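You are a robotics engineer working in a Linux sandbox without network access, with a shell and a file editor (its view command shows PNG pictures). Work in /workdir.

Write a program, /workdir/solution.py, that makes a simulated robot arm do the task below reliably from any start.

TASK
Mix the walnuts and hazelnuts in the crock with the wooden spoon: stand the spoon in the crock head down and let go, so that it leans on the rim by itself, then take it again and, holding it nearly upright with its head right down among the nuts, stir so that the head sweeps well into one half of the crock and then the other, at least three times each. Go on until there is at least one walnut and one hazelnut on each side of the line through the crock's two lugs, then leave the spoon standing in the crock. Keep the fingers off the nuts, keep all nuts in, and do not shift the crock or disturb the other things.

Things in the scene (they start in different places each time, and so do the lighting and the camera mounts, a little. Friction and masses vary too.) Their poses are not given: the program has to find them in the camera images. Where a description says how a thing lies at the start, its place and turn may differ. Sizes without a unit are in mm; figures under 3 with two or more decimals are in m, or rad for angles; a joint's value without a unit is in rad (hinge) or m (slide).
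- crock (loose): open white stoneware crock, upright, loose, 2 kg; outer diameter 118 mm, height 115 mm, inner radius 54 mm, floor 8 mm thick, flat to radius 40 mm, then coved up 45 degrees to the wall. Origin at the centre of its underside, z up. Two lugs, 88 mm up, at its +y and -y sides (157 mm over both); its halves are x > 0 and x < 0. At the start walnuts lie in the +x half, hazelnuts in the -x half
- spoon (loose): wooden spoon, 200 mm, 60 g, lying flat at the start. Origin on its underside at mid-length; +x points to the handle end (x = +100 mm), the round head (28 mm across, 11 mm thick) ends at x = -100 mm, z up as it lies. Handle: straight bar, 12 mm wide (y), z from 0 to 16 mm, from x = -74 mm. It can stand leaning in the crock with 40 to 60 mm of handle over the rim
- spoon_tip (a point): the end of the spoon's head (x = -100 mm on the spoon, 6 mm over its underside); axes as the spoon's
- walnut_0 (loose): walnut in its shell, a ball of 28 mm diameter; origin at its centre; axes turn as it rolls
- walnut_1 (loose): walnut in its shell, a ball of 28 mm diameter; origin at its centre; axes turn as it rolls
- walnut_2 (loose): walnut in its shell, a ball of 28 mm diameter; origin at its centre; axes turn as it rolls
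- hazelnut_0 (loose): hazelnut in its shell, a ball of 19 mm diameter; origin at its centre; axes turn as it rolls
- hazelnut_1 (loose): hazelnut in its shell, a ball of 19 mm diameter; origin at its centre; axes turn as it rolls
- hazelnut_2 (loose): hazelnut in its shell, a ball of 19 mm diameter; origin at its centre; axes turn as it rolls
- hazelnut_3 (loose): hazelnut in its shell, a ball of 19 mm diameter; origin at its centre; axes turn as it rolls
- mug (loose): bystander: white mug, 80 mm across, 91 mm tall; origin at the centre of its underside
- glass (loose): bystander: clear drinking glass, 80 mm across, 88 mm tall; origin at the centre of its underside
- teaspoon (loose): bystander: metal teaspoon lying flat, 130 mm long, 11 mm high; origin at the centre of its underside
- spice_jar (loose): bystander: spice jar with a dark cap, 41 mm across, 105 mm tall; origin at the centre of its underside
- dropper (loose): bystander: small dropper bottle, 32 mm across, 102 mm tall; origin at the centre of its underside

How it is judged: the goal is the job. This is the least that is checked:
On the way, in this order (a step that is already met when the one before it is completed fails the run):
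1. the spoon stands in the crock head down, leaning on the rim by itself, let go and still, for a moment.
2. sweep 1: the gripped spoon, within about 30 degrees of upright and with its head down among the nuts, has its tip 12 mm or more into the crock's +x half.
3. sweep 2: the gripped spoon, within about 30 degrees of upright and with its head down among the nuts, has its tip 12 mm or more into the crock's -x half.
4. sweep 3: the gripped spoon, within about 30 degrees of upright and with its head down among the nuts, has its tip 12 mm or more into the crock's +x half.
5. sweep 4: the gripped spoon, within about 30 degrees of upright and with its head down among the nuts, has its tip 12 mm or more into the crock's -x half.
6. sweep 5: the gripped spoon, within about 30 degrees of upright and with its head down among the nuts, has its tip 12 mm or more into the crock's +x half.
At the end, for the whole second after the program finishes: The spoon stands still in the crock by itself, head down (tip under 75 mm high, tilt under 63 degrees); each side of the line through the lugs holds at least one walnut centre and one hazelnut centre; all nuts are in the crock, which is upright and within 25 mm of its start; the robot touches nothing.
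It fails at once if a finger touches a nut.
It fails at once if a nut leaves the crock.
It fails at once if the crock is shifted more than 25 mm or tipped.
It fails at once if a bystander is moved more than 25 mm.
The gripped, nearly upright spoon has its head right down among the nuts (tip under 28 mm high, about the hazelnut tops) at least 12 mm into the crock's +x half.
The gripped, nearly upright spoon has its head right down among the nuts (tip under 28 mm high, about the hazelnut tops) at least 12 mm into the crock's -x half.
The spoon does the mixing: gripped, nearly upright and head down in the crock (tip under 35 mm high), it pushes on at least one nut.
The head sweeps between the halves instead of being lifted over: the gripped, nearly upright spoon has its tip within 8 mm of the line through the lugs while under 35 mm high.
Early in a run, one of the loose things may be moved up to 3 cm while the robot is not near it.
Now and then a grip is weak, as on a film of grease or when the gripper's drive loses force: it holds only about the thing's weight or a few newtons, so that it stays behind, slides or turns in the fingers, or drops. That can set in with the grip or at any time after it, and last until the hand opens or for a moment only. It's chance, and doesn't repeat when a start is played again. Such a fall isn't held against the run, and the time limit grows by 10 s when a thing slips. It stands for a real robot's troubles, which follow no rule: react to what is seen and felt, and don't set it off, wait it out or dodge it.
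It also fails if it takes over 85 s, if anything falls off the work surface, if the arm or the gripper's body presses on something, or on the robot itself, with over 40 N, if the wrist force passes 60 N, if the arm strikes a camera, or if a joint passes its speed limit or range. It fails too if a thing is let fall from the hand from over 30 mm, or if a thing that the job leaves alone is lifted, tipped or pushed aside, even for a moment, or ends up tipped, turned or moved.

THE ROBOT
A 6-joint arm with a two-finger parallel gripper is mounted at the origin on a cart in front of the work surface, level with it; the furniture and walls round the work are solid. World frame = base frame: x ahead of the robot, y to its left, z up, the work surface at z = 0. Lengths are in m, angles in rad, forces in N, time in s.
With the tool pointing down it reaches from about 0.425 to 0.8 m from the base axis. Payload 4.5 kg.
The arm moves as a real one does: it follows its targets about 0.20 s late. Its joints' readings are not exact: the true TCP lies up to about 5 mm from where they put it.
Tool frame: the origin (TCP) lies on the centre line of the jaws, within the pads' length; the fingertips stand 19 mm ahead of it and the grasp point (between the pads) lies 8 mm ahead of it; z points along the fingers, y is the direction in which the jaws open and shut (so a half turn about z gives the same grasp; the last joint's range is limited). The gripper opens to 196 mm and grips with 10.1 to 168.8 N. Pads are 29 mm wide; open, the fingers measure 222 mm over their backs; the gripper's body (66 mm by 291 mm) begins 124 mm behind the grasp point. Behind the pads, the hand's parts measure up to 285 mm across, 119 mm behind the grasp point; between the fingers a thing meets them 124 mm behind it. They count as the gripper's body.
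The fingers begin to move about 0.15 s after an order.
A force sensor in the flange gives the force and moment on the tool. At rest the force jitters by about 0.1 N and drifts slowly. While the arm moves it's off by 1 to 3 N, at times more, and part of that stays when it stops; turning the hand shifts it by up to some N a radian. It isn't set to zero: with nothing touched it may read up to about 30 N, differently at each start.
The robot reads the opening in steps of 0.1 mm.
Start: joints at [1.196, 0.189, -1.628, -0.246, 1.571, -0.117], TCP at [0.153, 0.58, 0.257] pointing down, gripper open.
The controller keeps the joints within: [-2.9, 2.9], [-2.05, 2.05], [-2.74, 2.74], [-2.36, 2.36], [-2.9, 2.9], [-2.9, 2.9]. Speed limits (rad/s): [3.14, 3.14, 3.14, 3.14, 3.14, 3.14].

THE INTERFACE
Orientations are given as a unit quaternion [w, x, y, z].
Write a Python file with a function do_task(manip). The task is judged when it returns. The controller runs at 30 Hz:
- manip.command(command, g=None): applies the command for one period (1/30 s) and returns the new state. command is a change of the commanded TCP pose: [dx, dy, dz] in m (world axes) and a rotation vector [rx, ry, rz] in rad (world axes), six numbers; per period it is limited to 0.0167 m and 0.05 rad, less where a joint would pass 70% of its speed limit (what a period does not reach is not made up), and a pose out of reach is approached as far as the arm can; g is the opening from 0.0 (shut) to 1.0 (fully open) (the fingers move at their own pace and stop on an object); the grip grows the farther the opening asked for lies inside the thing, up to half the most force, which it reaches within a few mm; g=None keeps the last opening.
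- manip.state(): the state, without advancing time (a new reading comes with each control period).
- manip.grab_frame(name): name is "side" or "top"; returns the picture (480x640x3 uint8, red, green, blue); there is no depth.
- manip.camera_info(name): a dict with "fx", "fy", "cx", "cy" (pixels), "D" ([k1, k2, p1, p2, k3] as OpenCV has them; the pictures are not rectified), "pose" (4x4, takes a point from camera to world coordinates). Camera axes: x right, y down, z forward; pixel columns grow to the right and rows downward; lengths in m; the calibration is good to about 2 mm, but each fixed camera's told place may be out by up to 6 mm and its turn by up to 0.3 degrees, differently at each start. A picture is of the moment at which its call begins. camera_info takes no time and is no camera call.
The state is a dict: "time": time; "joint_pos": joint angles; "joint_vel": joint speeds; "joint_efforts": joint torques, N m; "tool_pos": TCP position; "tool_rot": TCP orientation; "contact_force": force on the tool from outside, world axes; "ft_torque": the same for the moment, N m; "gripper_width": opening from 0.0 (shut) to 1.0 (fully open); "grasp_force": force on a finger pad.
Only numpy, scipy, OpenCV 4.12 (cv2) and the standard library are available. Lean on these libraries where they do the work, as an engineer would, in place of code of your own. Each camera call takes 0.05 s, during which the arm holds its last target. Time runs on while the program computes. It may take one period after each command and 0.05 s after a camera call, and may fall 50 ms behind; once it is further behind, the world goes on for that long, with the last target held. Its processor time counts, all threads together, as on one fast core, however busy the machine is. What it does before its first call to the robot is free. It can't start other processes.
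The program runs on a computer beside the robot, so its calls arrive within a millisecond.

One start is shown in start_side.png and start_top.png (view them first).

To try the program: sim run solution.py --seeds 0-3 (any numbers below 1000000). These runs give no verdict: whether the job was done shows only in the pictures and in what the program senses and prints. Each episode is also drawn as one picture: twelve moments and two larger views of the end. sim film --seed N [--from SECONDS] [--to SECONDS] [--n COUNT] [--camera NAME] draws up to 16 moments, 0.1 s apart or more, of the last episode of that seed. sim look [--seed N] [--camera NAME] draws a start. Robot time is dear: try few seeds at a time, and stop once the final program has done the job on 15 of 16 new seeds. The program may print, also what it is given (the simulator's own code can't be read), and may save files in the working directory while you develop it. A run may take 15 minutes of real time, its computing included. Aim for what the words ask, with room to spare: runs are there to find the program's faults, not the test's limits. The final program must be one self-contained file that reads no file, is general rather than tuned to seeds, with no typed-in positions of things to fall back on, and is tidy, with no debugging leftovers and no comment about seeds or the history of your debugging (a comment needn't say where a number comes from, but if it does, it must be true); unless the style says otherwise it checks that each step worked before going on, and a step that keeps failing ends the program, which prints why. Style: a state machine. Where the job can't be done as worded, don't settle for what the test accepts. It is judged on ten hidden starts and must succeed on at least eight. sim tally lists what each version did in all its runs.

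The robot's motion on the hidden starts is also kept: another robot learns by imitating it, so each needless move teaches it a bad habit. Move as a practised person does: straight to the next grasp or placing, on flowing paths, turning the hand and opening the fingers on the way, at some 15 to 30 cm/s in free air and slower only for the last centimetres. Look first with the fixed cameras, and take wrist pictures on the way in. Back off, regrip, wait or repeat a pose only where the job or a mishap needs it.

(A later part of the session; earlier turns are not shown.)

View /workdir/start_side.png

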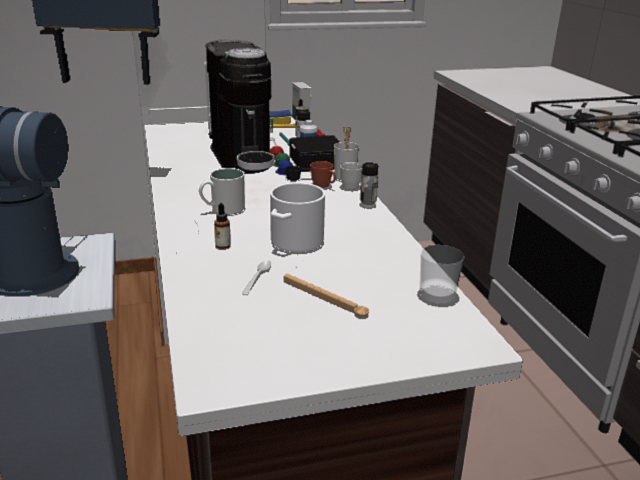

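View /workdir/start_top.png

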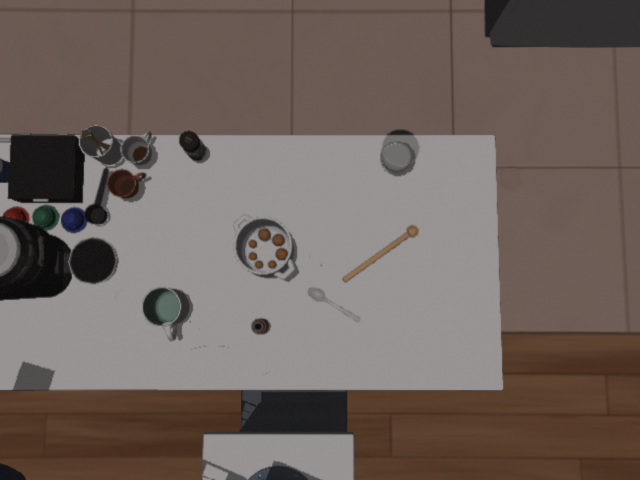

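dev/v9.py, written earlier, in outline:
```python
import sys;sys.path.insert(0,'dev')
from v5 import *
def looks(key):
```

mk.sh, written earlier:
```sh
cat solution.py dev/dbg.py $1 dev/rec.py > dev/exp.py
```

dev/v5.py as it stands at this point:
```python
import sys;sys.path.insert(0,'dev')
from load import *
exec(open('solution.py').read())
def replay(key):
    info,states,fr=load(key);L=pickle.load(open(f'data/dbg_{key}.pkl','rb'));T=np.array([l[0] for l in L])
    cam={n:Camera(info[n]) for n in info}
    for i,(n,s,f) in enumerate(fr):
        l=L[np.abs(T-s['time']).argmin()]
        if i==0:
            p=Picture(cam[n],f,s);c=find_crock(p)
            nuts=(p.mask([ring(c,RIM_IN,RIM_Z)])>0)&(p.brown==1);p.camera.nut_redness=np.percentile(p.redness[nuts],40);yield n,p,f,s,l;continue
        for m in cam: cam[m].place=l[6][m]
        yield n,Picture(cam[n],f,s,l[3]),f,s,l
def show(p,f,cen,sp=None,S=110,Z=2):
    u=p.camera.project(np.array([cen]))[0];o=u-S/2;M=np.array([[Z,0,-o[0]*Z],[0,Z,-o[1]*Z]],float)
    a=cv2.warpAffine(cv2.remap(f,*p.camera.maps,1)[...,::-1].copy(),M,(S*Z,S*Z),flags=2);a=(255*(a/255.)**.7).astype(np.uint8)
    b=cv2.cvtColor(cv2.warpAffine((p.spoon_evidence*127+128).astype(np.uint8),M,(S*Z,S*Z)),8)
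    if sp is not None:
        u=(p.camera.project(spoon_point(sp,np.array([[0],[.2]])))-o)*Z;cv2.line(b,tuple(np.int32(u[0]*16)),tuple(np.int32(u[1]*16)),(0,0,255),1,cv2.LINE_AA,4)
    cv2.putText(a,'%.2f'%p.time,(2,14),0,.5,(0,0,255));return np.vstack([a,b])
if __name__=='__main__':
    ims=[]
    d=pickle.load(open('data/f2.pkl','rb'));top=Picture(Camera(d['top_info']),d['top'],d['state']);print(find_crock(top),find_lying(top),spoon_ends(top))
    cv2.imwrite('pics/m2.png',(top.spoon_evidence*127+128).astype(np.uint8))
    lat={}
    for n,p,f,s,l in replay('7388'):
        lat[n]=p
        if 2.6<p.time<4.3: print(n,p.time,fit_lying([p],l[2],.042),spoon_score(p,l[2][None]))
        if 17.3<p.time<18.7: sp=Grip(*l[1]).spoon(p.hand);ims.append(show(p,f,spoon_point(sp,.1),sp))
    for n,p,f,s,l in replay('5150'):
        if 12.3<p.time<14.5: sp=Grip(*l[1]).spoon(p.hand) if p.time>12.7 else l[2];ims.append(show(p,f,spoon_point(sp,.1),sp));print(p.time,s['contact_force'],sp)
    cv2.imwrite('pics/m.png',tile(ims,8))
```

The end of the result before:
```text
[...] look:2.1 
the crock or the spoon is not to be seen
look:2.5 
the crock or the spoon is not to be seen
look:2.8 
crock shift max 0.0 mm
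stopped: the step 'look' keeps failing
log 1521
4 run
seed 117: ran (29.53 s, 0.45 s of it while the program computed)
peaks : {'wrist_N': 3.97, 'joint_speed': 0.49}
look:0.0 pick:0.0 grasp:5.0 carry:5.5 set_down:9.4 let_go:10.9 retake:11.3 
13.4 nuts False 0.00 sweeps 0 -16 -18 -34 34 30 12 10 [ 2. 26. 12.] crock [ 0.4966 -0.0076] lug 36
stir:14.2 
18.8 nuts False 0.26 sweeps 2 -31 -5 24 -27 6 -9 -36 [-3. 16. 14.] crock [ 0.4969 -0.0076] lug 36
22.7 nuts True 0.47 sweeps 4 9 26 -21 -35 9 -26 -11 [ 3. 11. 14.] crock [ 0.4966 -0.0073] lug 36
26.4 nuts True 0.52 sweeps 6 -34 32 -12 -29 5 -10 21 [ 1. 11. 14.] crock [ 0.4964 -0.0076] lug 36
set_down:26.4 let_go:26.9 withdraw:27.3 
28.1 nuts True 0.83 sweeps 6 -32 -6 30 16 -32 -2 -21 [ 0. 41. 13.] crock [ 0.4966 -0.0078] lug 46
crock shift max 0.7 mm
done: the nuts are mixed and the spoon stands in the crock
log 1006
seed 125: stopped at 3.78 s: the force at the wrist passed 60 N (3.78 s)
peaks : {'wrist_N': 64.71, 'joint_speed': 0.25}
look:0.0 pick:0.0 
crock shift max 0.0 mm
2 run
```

```bash
cd /workdir && ls -t pics | head -8; ls -t data | head -4; cat > dev/t10.py <<'E'
import sys;sys.path.insert(0,'dev')
from v9 import *
info,states,fr=load('1521');n,s,f=fr[0];top=Picture(Camera(info['top']),f,s);print(find_crock(top),find_lying(top),spoon_ends(top))
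cv2.imwrite('pics/m.png',np.hstack([f[...,::-1],cv2.cvtColor((top.spoon_evidence*127+128).astype(np.uint8),8)]))
ims=[]
for key in ('1477','1006'):
  for p,crock,sp,yaw in looks(key):
    y,q=find_lugs(p,crock,yaw,rad(20));print(key,p.time,np.degrees([yaw,y]),q)
    v=np.dstack([p.plan_view(c,crock,.09,.095,.0006)[0] for c in(p.blue,p.green,p.red)]);v=(255*np.clip(v*.85,0,1)).astype(np.uint8).copy()
    d=flat(y+np.pi/2)[1::-1]*200;cv2.line(v,tuple(np.int32(158+d)),tuple(np.int32(158-d)),(0,0,255),1);ims.append(v)
cv2.imwrite('pics/m2.png',tile(ims,5))
E
python3 dev/t10.py; sim film --seed 125 --from 1.5 --to 3.8 --n 8
```

View /workdir/pics/m.png

View /workdir/pics/m2.png

```text
film_65_125.png
film_65_117.png
film_63_20.png
film_63_19.png
film_63_18.png
film_63_17.png
m2.png
film_59_17.png
fr_1006_100.pkl
fr_1006_50.pkl
fr_1006_0.pkl
run_1006.pkl
[ 0.6323 -0.0887] (array([ 0.3597, -0.3584,  0.008 , -0.2798,  0.    ]), np.float64(0.21332574893069642)) [array([[438.6393, 312.1538],
       [456.281 , 238.827 ]])]
1477 13.0833 [18.   1.5] 0.22395258
1477 18.0917 [ 1.5 17.5] 0.430292
1477 21.825 [ 1.5 16. ] 0.330756
1477 25.8083 [16. 16.] 0.34233797
1477 27.8583 [16.  16.5] 0.2827596
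1006 13.45 [36.  25.5] 0.13199241
1006 18.8417 [36. 16.] 0.16502774
1006 22.725 [36.  35.5] 0.21436164
1006 26.4 [36.  35.5] 0.2043543
1006 28.15 [36. 46.] 0.32131523
picture: /workdir/pics/part_3_125.png
```

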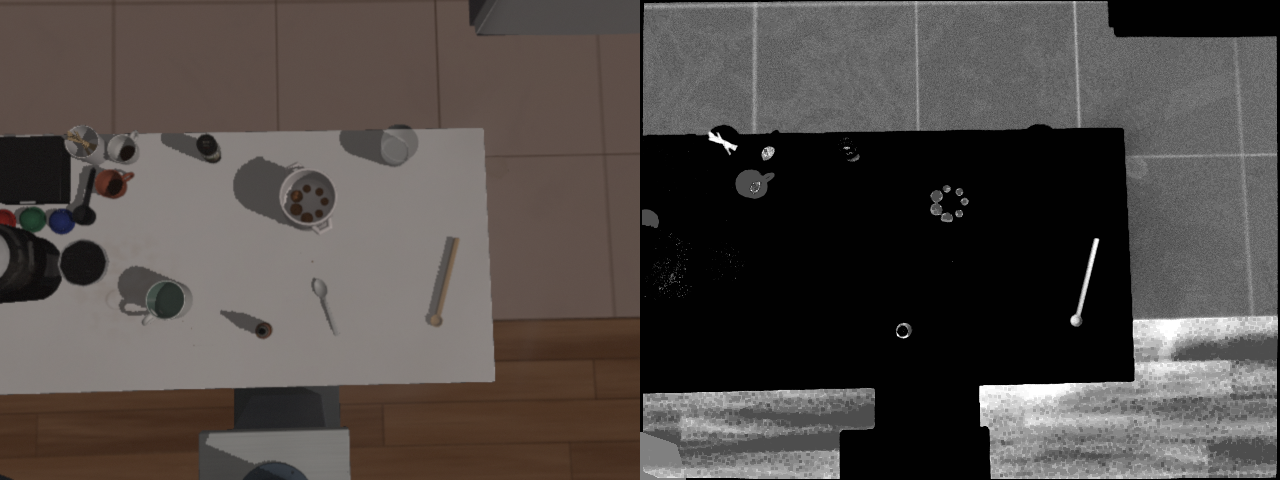

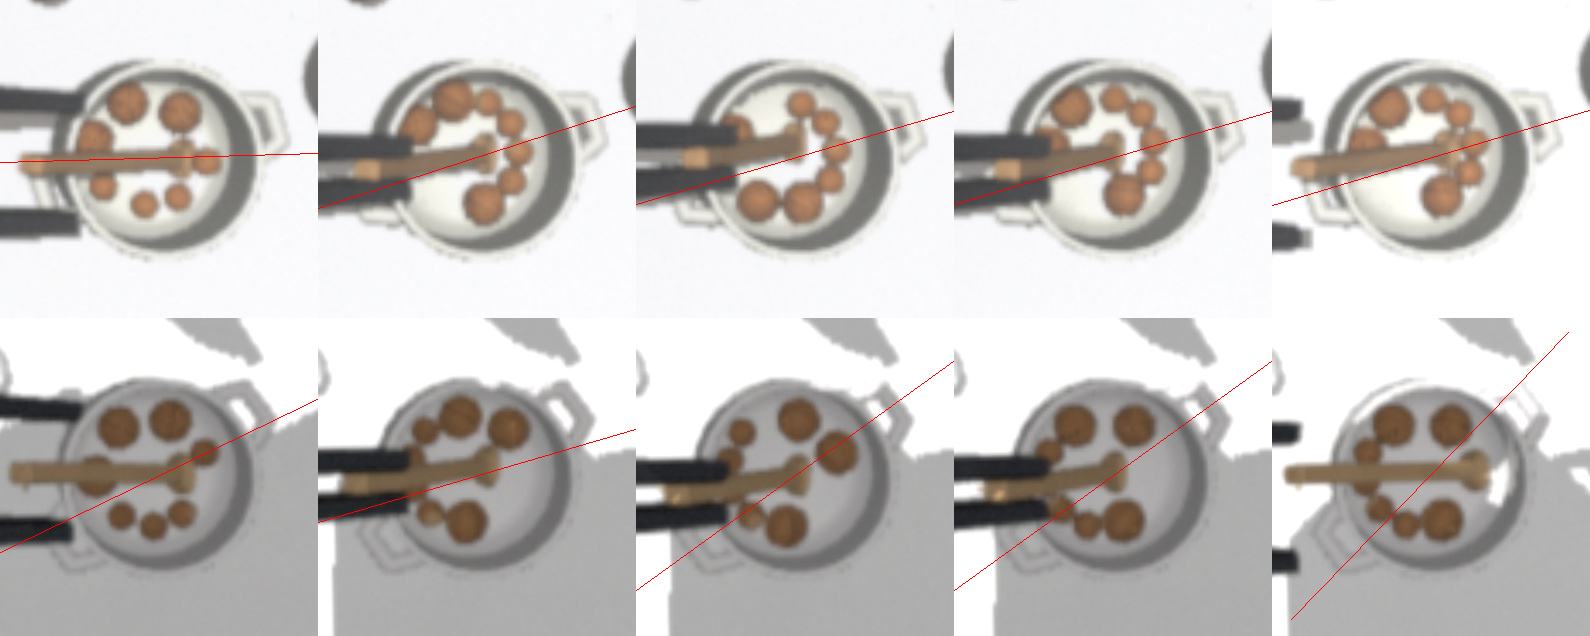

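View /workdir/pics/part_3_125.png

View /workdir/pics/film_65_125.png

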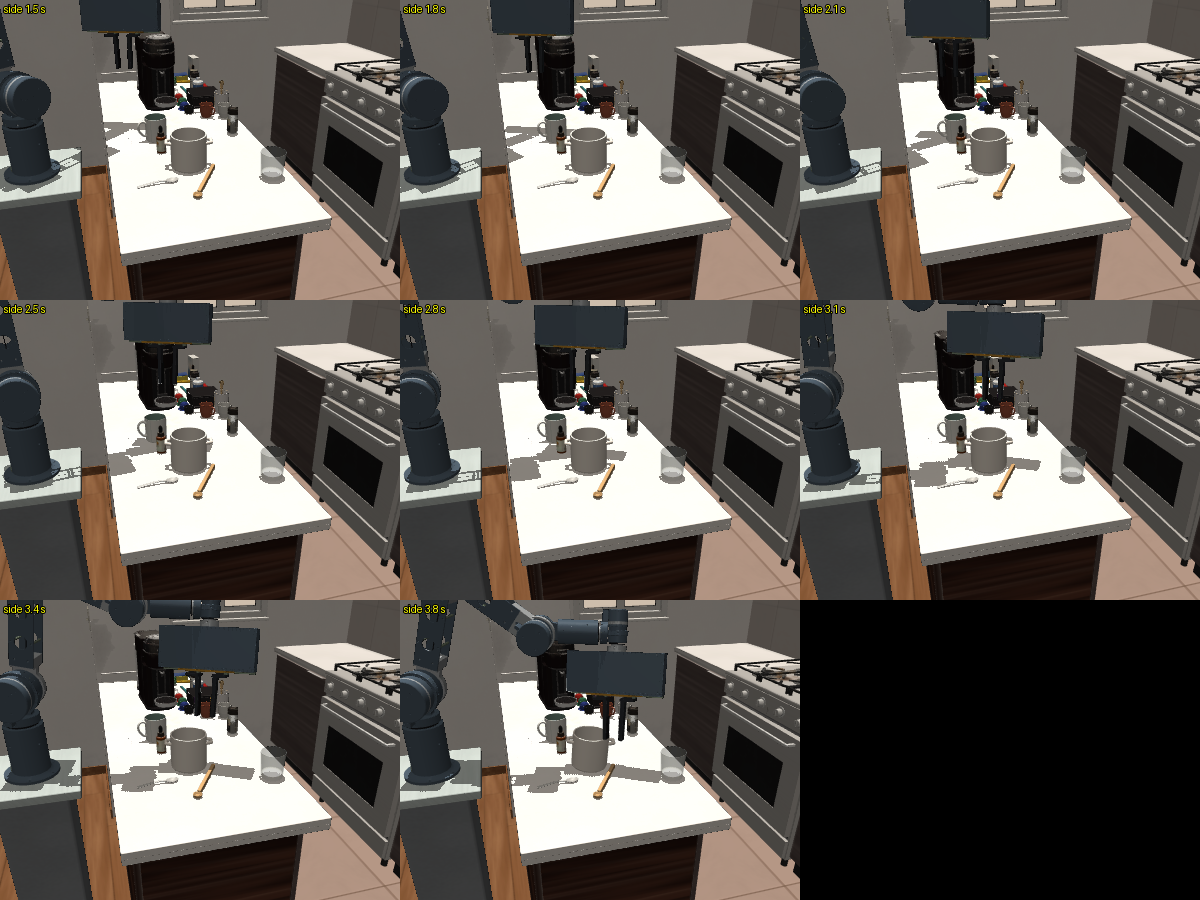

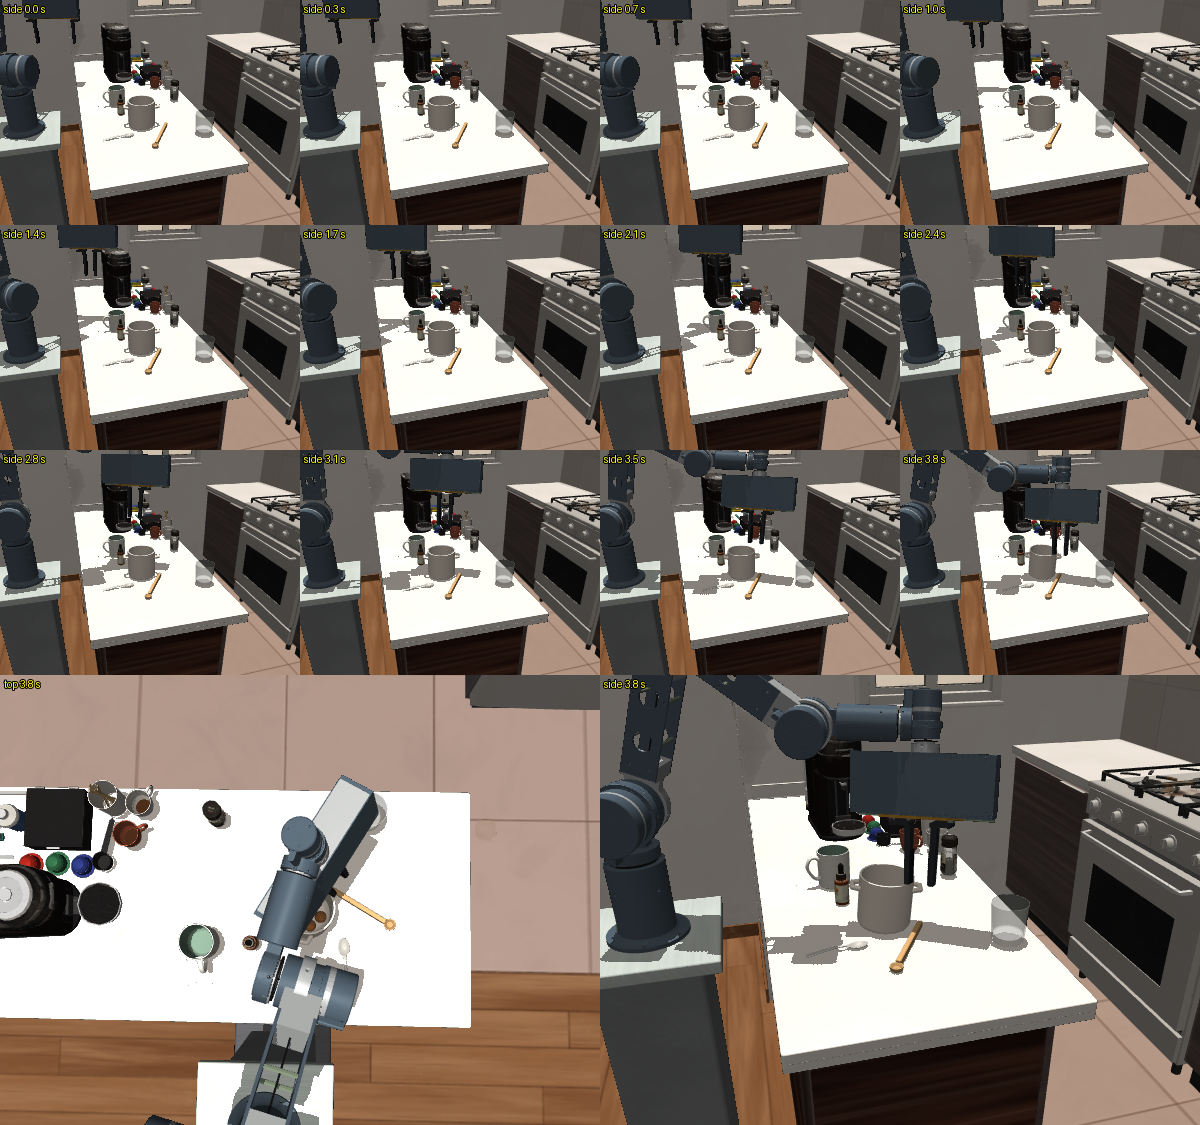

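```bash
cd /workdir && ls looks | head -3; ls looks | wc -l; cat > dev/t11.py <<'E'
import sys,glob;sys.path.insert(0,'dev')
from v5 import *
d=pickle.load(open('data/f2.pkl','rb'));R=[]
for f in sorted(glob.glob('looks/*')):
    im=cv2.imread(f)[...,::-1].copy();top=Picture(Camera(d['top_info']),im,d['state']);c=find_crock(top);sp,sc=find_lying(top)
    if c is None or sp is None: print(f,c,sc);continue
    y,q=find_lugs(top,c,0,np.pi/2);g=spoon_point(sp,.174)
    v=np.dstack([top.plan_view(ch,g[:2],.01,.15,.0015)[0] for ch in(top.blue,top.green,top.red)]);v=(255*np.clip(v*.8,0,1)).astype(np.uint8).copy()
    cv2.circle(v,(100,100),27,(0,0,255));cv2.putText(v,'%s %.2f %.0f'%(f[6:-4],sc,1e3*np.linalg.norm(g[:2]-c)),(2,14),0,.45,(0,0,255));R.append(v)
cv2.imwrite('pics/m.png',tile(R,10))
E
python3 dev/t11.py
```

View /workdir/pics/m.png

```text
t100.png
t101.png
t102.png
70
```

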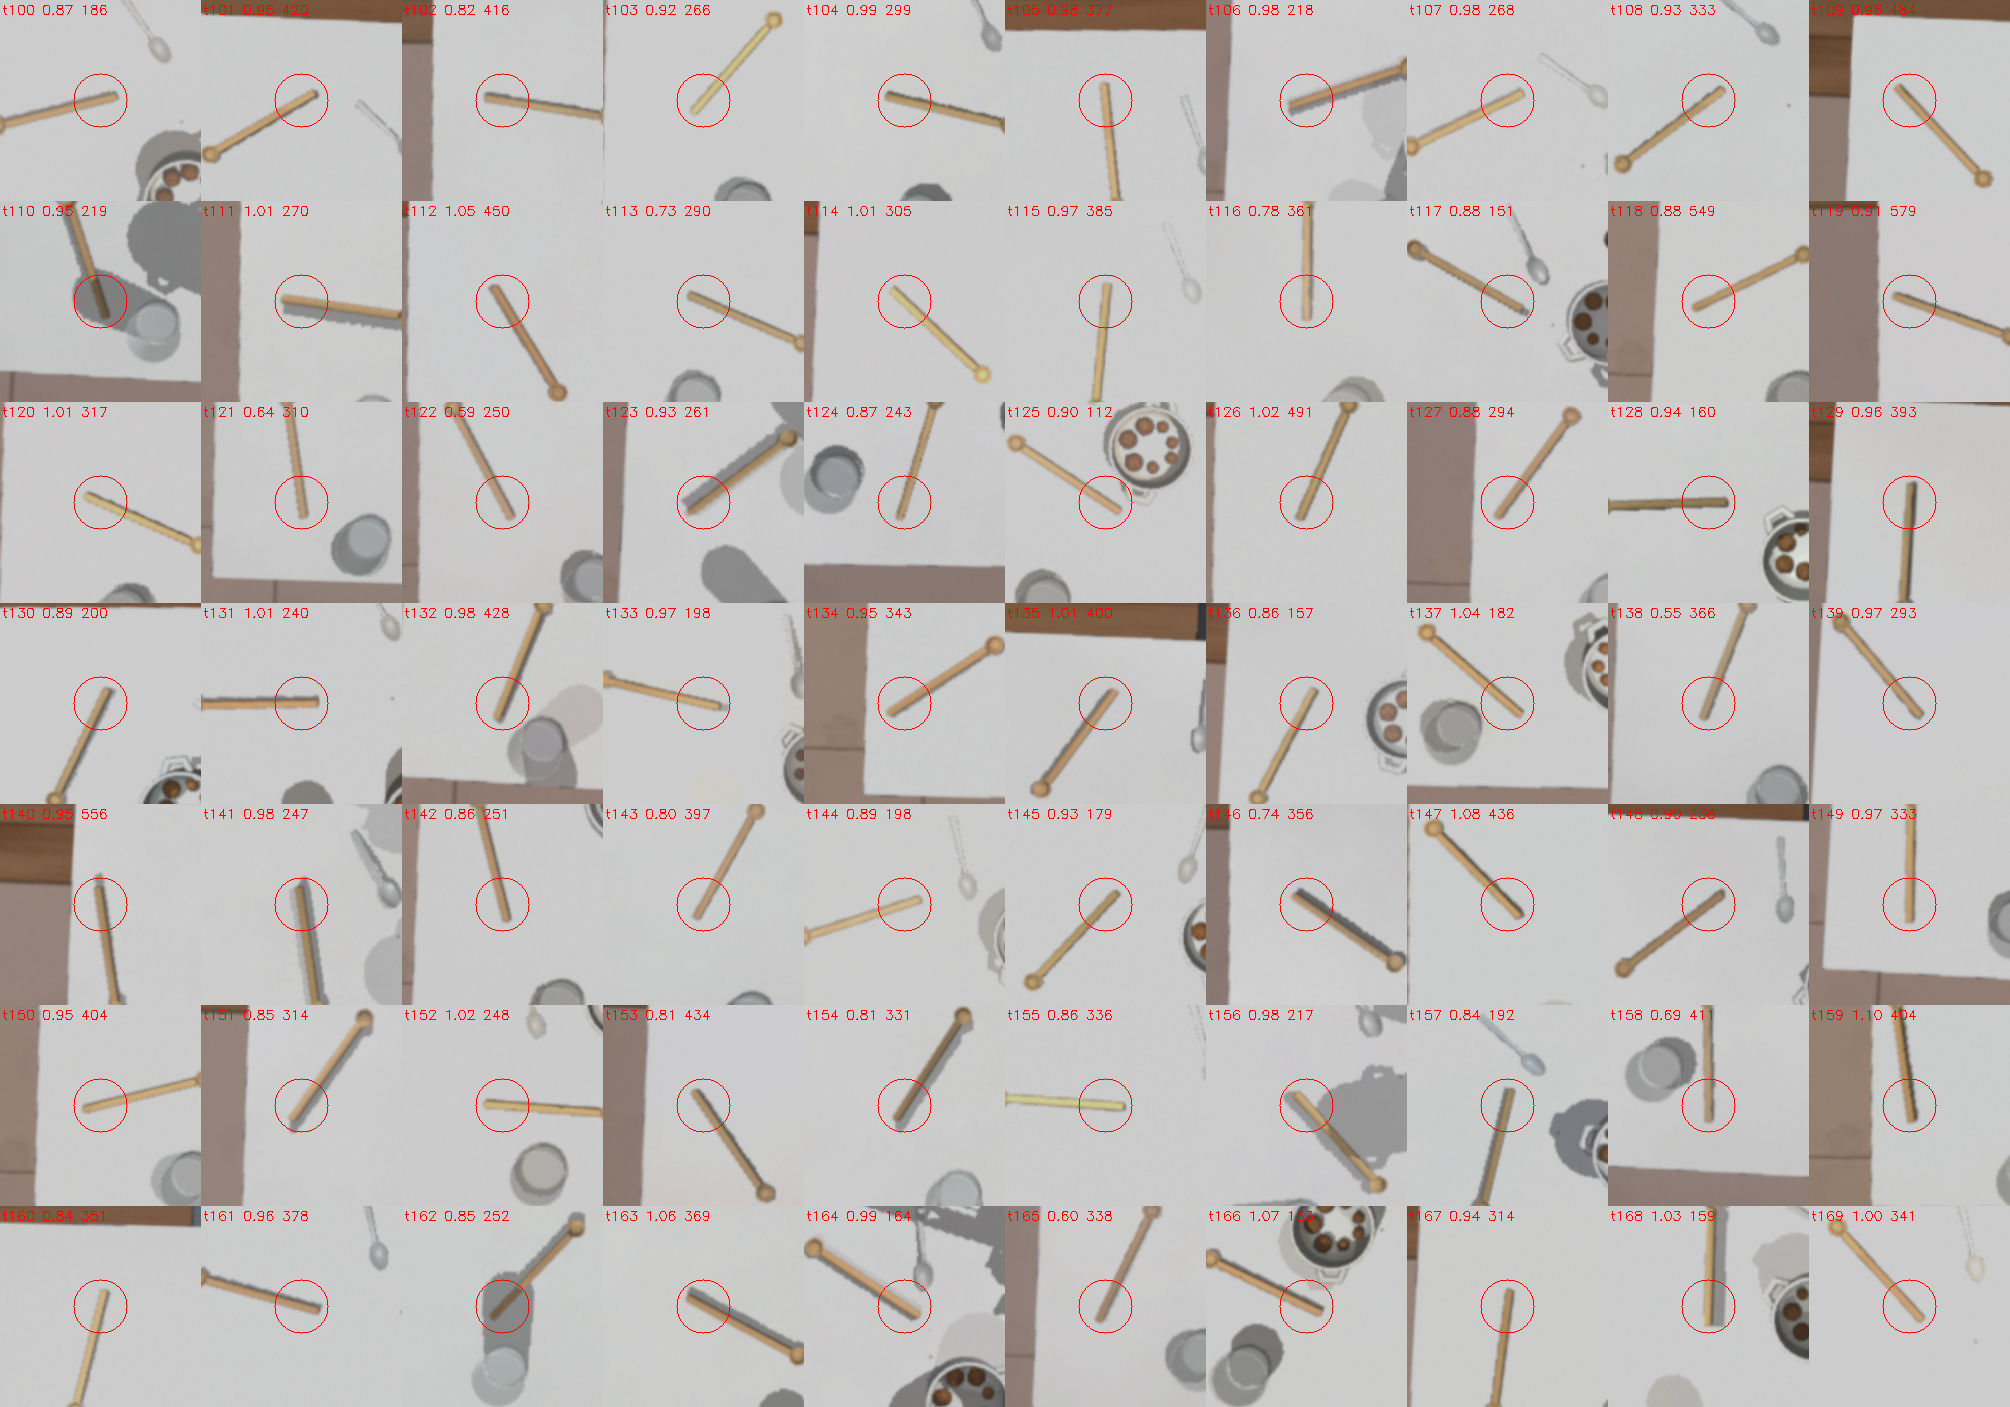

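```bash
cd /workdir && cat > dev/x125.py <<'E'
_sx=Job.step
def _sxx(self,every=5):
    p=_sx(self,every)
    if self.state==self.pick and self.arm.hand[2]<.2:
        R=Rotation.from_euler('z',-self.lug_yaw)
        f=[R.apply(x-np.r_[self.crock,0]) for x in robot_parts(self.arm.state)[1:3]]
        print('%.2f'%self.arm.time,self.arm.hand,self.arm.goal[:2],np.round(min(f,key=lambda x:np.abs(x[:,1]).min())[1::2,:3]*1e3).tolist(),np.degrees(self.lug_yaw).round(),self.cameras['top'].aligned)
        if self.arm.hand[2]<.135: raise Failure('x')
    return p
Job.step=_sxx
E
sh mk.sh dev/x125.py; sim run dev/exp.py --seeds 125
```

```text
seed 125: ran (3.78 s)
  peaks (forces smoothed over 0.04 s; joint_speed as a share of its limit): {'wrist_N': 64.5, 'joint_speed': 0.25}
  printed:
      0.0 s  look
      0.0 s  pick
    3.38 [ 0.5454 -0.1099  0.1991  1.049   0.1981] [ 0.5582 -0.1456] [[-25.0, -29.0, 191.0], [-20.0, -17.0, 191.0], [2.0, -39.0, 185.0], [7.0, -27.0, 185.0]] 80.0 True
    3.47 [ 0.551  -0.1251  0.183   1.0436  0.202 ] [ 0.5582 -0.1456] [[-38.0, -37.0, 175.0], [-34.0, -25.0, 175.0], [-12.0, -47.0, 169.0], [-7.0, -35.0, 169.0]] 80.0 True
    3.50 [ 0.552  -0.1297  0.1759  1.0422  0.2037] [ 0.5582 -0.1456] [[-43.0, -39.0, 168.0], [-38.0, -27.0, 168.0], [-16.0, -49.0, 162.0], [-12.0, -37.0, 162.0]] 80.0 True
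    3.53 [ 0.5532 -0.1334  0.1693  1.0408  0.2047] [ 0.5582 -0.1456] [[-46.0, -41.0, 161.0], [-42.0, -29.0, 161.0], [-20.0, -51.0, 156.0], [-15.0, -39.0, 156.0]] 80.0 True
    3.57 [ 0.5545 -0.1366  0.1625  1.0397  0.2055] [ 0.5582 -0.1456] [[-49.0, -43.0, 155.0], [-45.0, -31.0, 155.0], [-22.0, -53.0, 149.0], [-18.0, -41.0, 149.0]] 80.0 True
    3.65 [ 0.5569 -0.1419  0.143   1.0377  0.2069] [ 0.5582 -0.1456] [[-54.0, -46.0, 135.0], [-49.0, -34.0, 135.0], [-27.0, -56.0, 129.0], [-23.0, -44.0, 129.0]] 80.0 True
    3.68 [ 0.557  -0.1429  0.1358  1.0375  0.2074] [ 0.5582 -0.1456] [[-55.0, -46.0, 128.0], [-50.0, -34.0, 128.0], [-28.0, -56.0, 122.0], [-24.0, -44.0, 122.0]] 80.0 True
    3.72 [ 0.5574 -0.1439  0.1296  1.0374  0.2079] [ 0.5582 -0.1456] [[-56.0, -47.0, 122.0], [-51.0, -35.0, 122.0], [-29.0, -57.0, 116.0], [-25.0, -45.0, 116.0]] 80.0 True
       crock shift max 0.0 mm
    stopped: x
    log 1060
seed 125 drawn, picture: /workdir/pics/film_66_125.png
1 run
```

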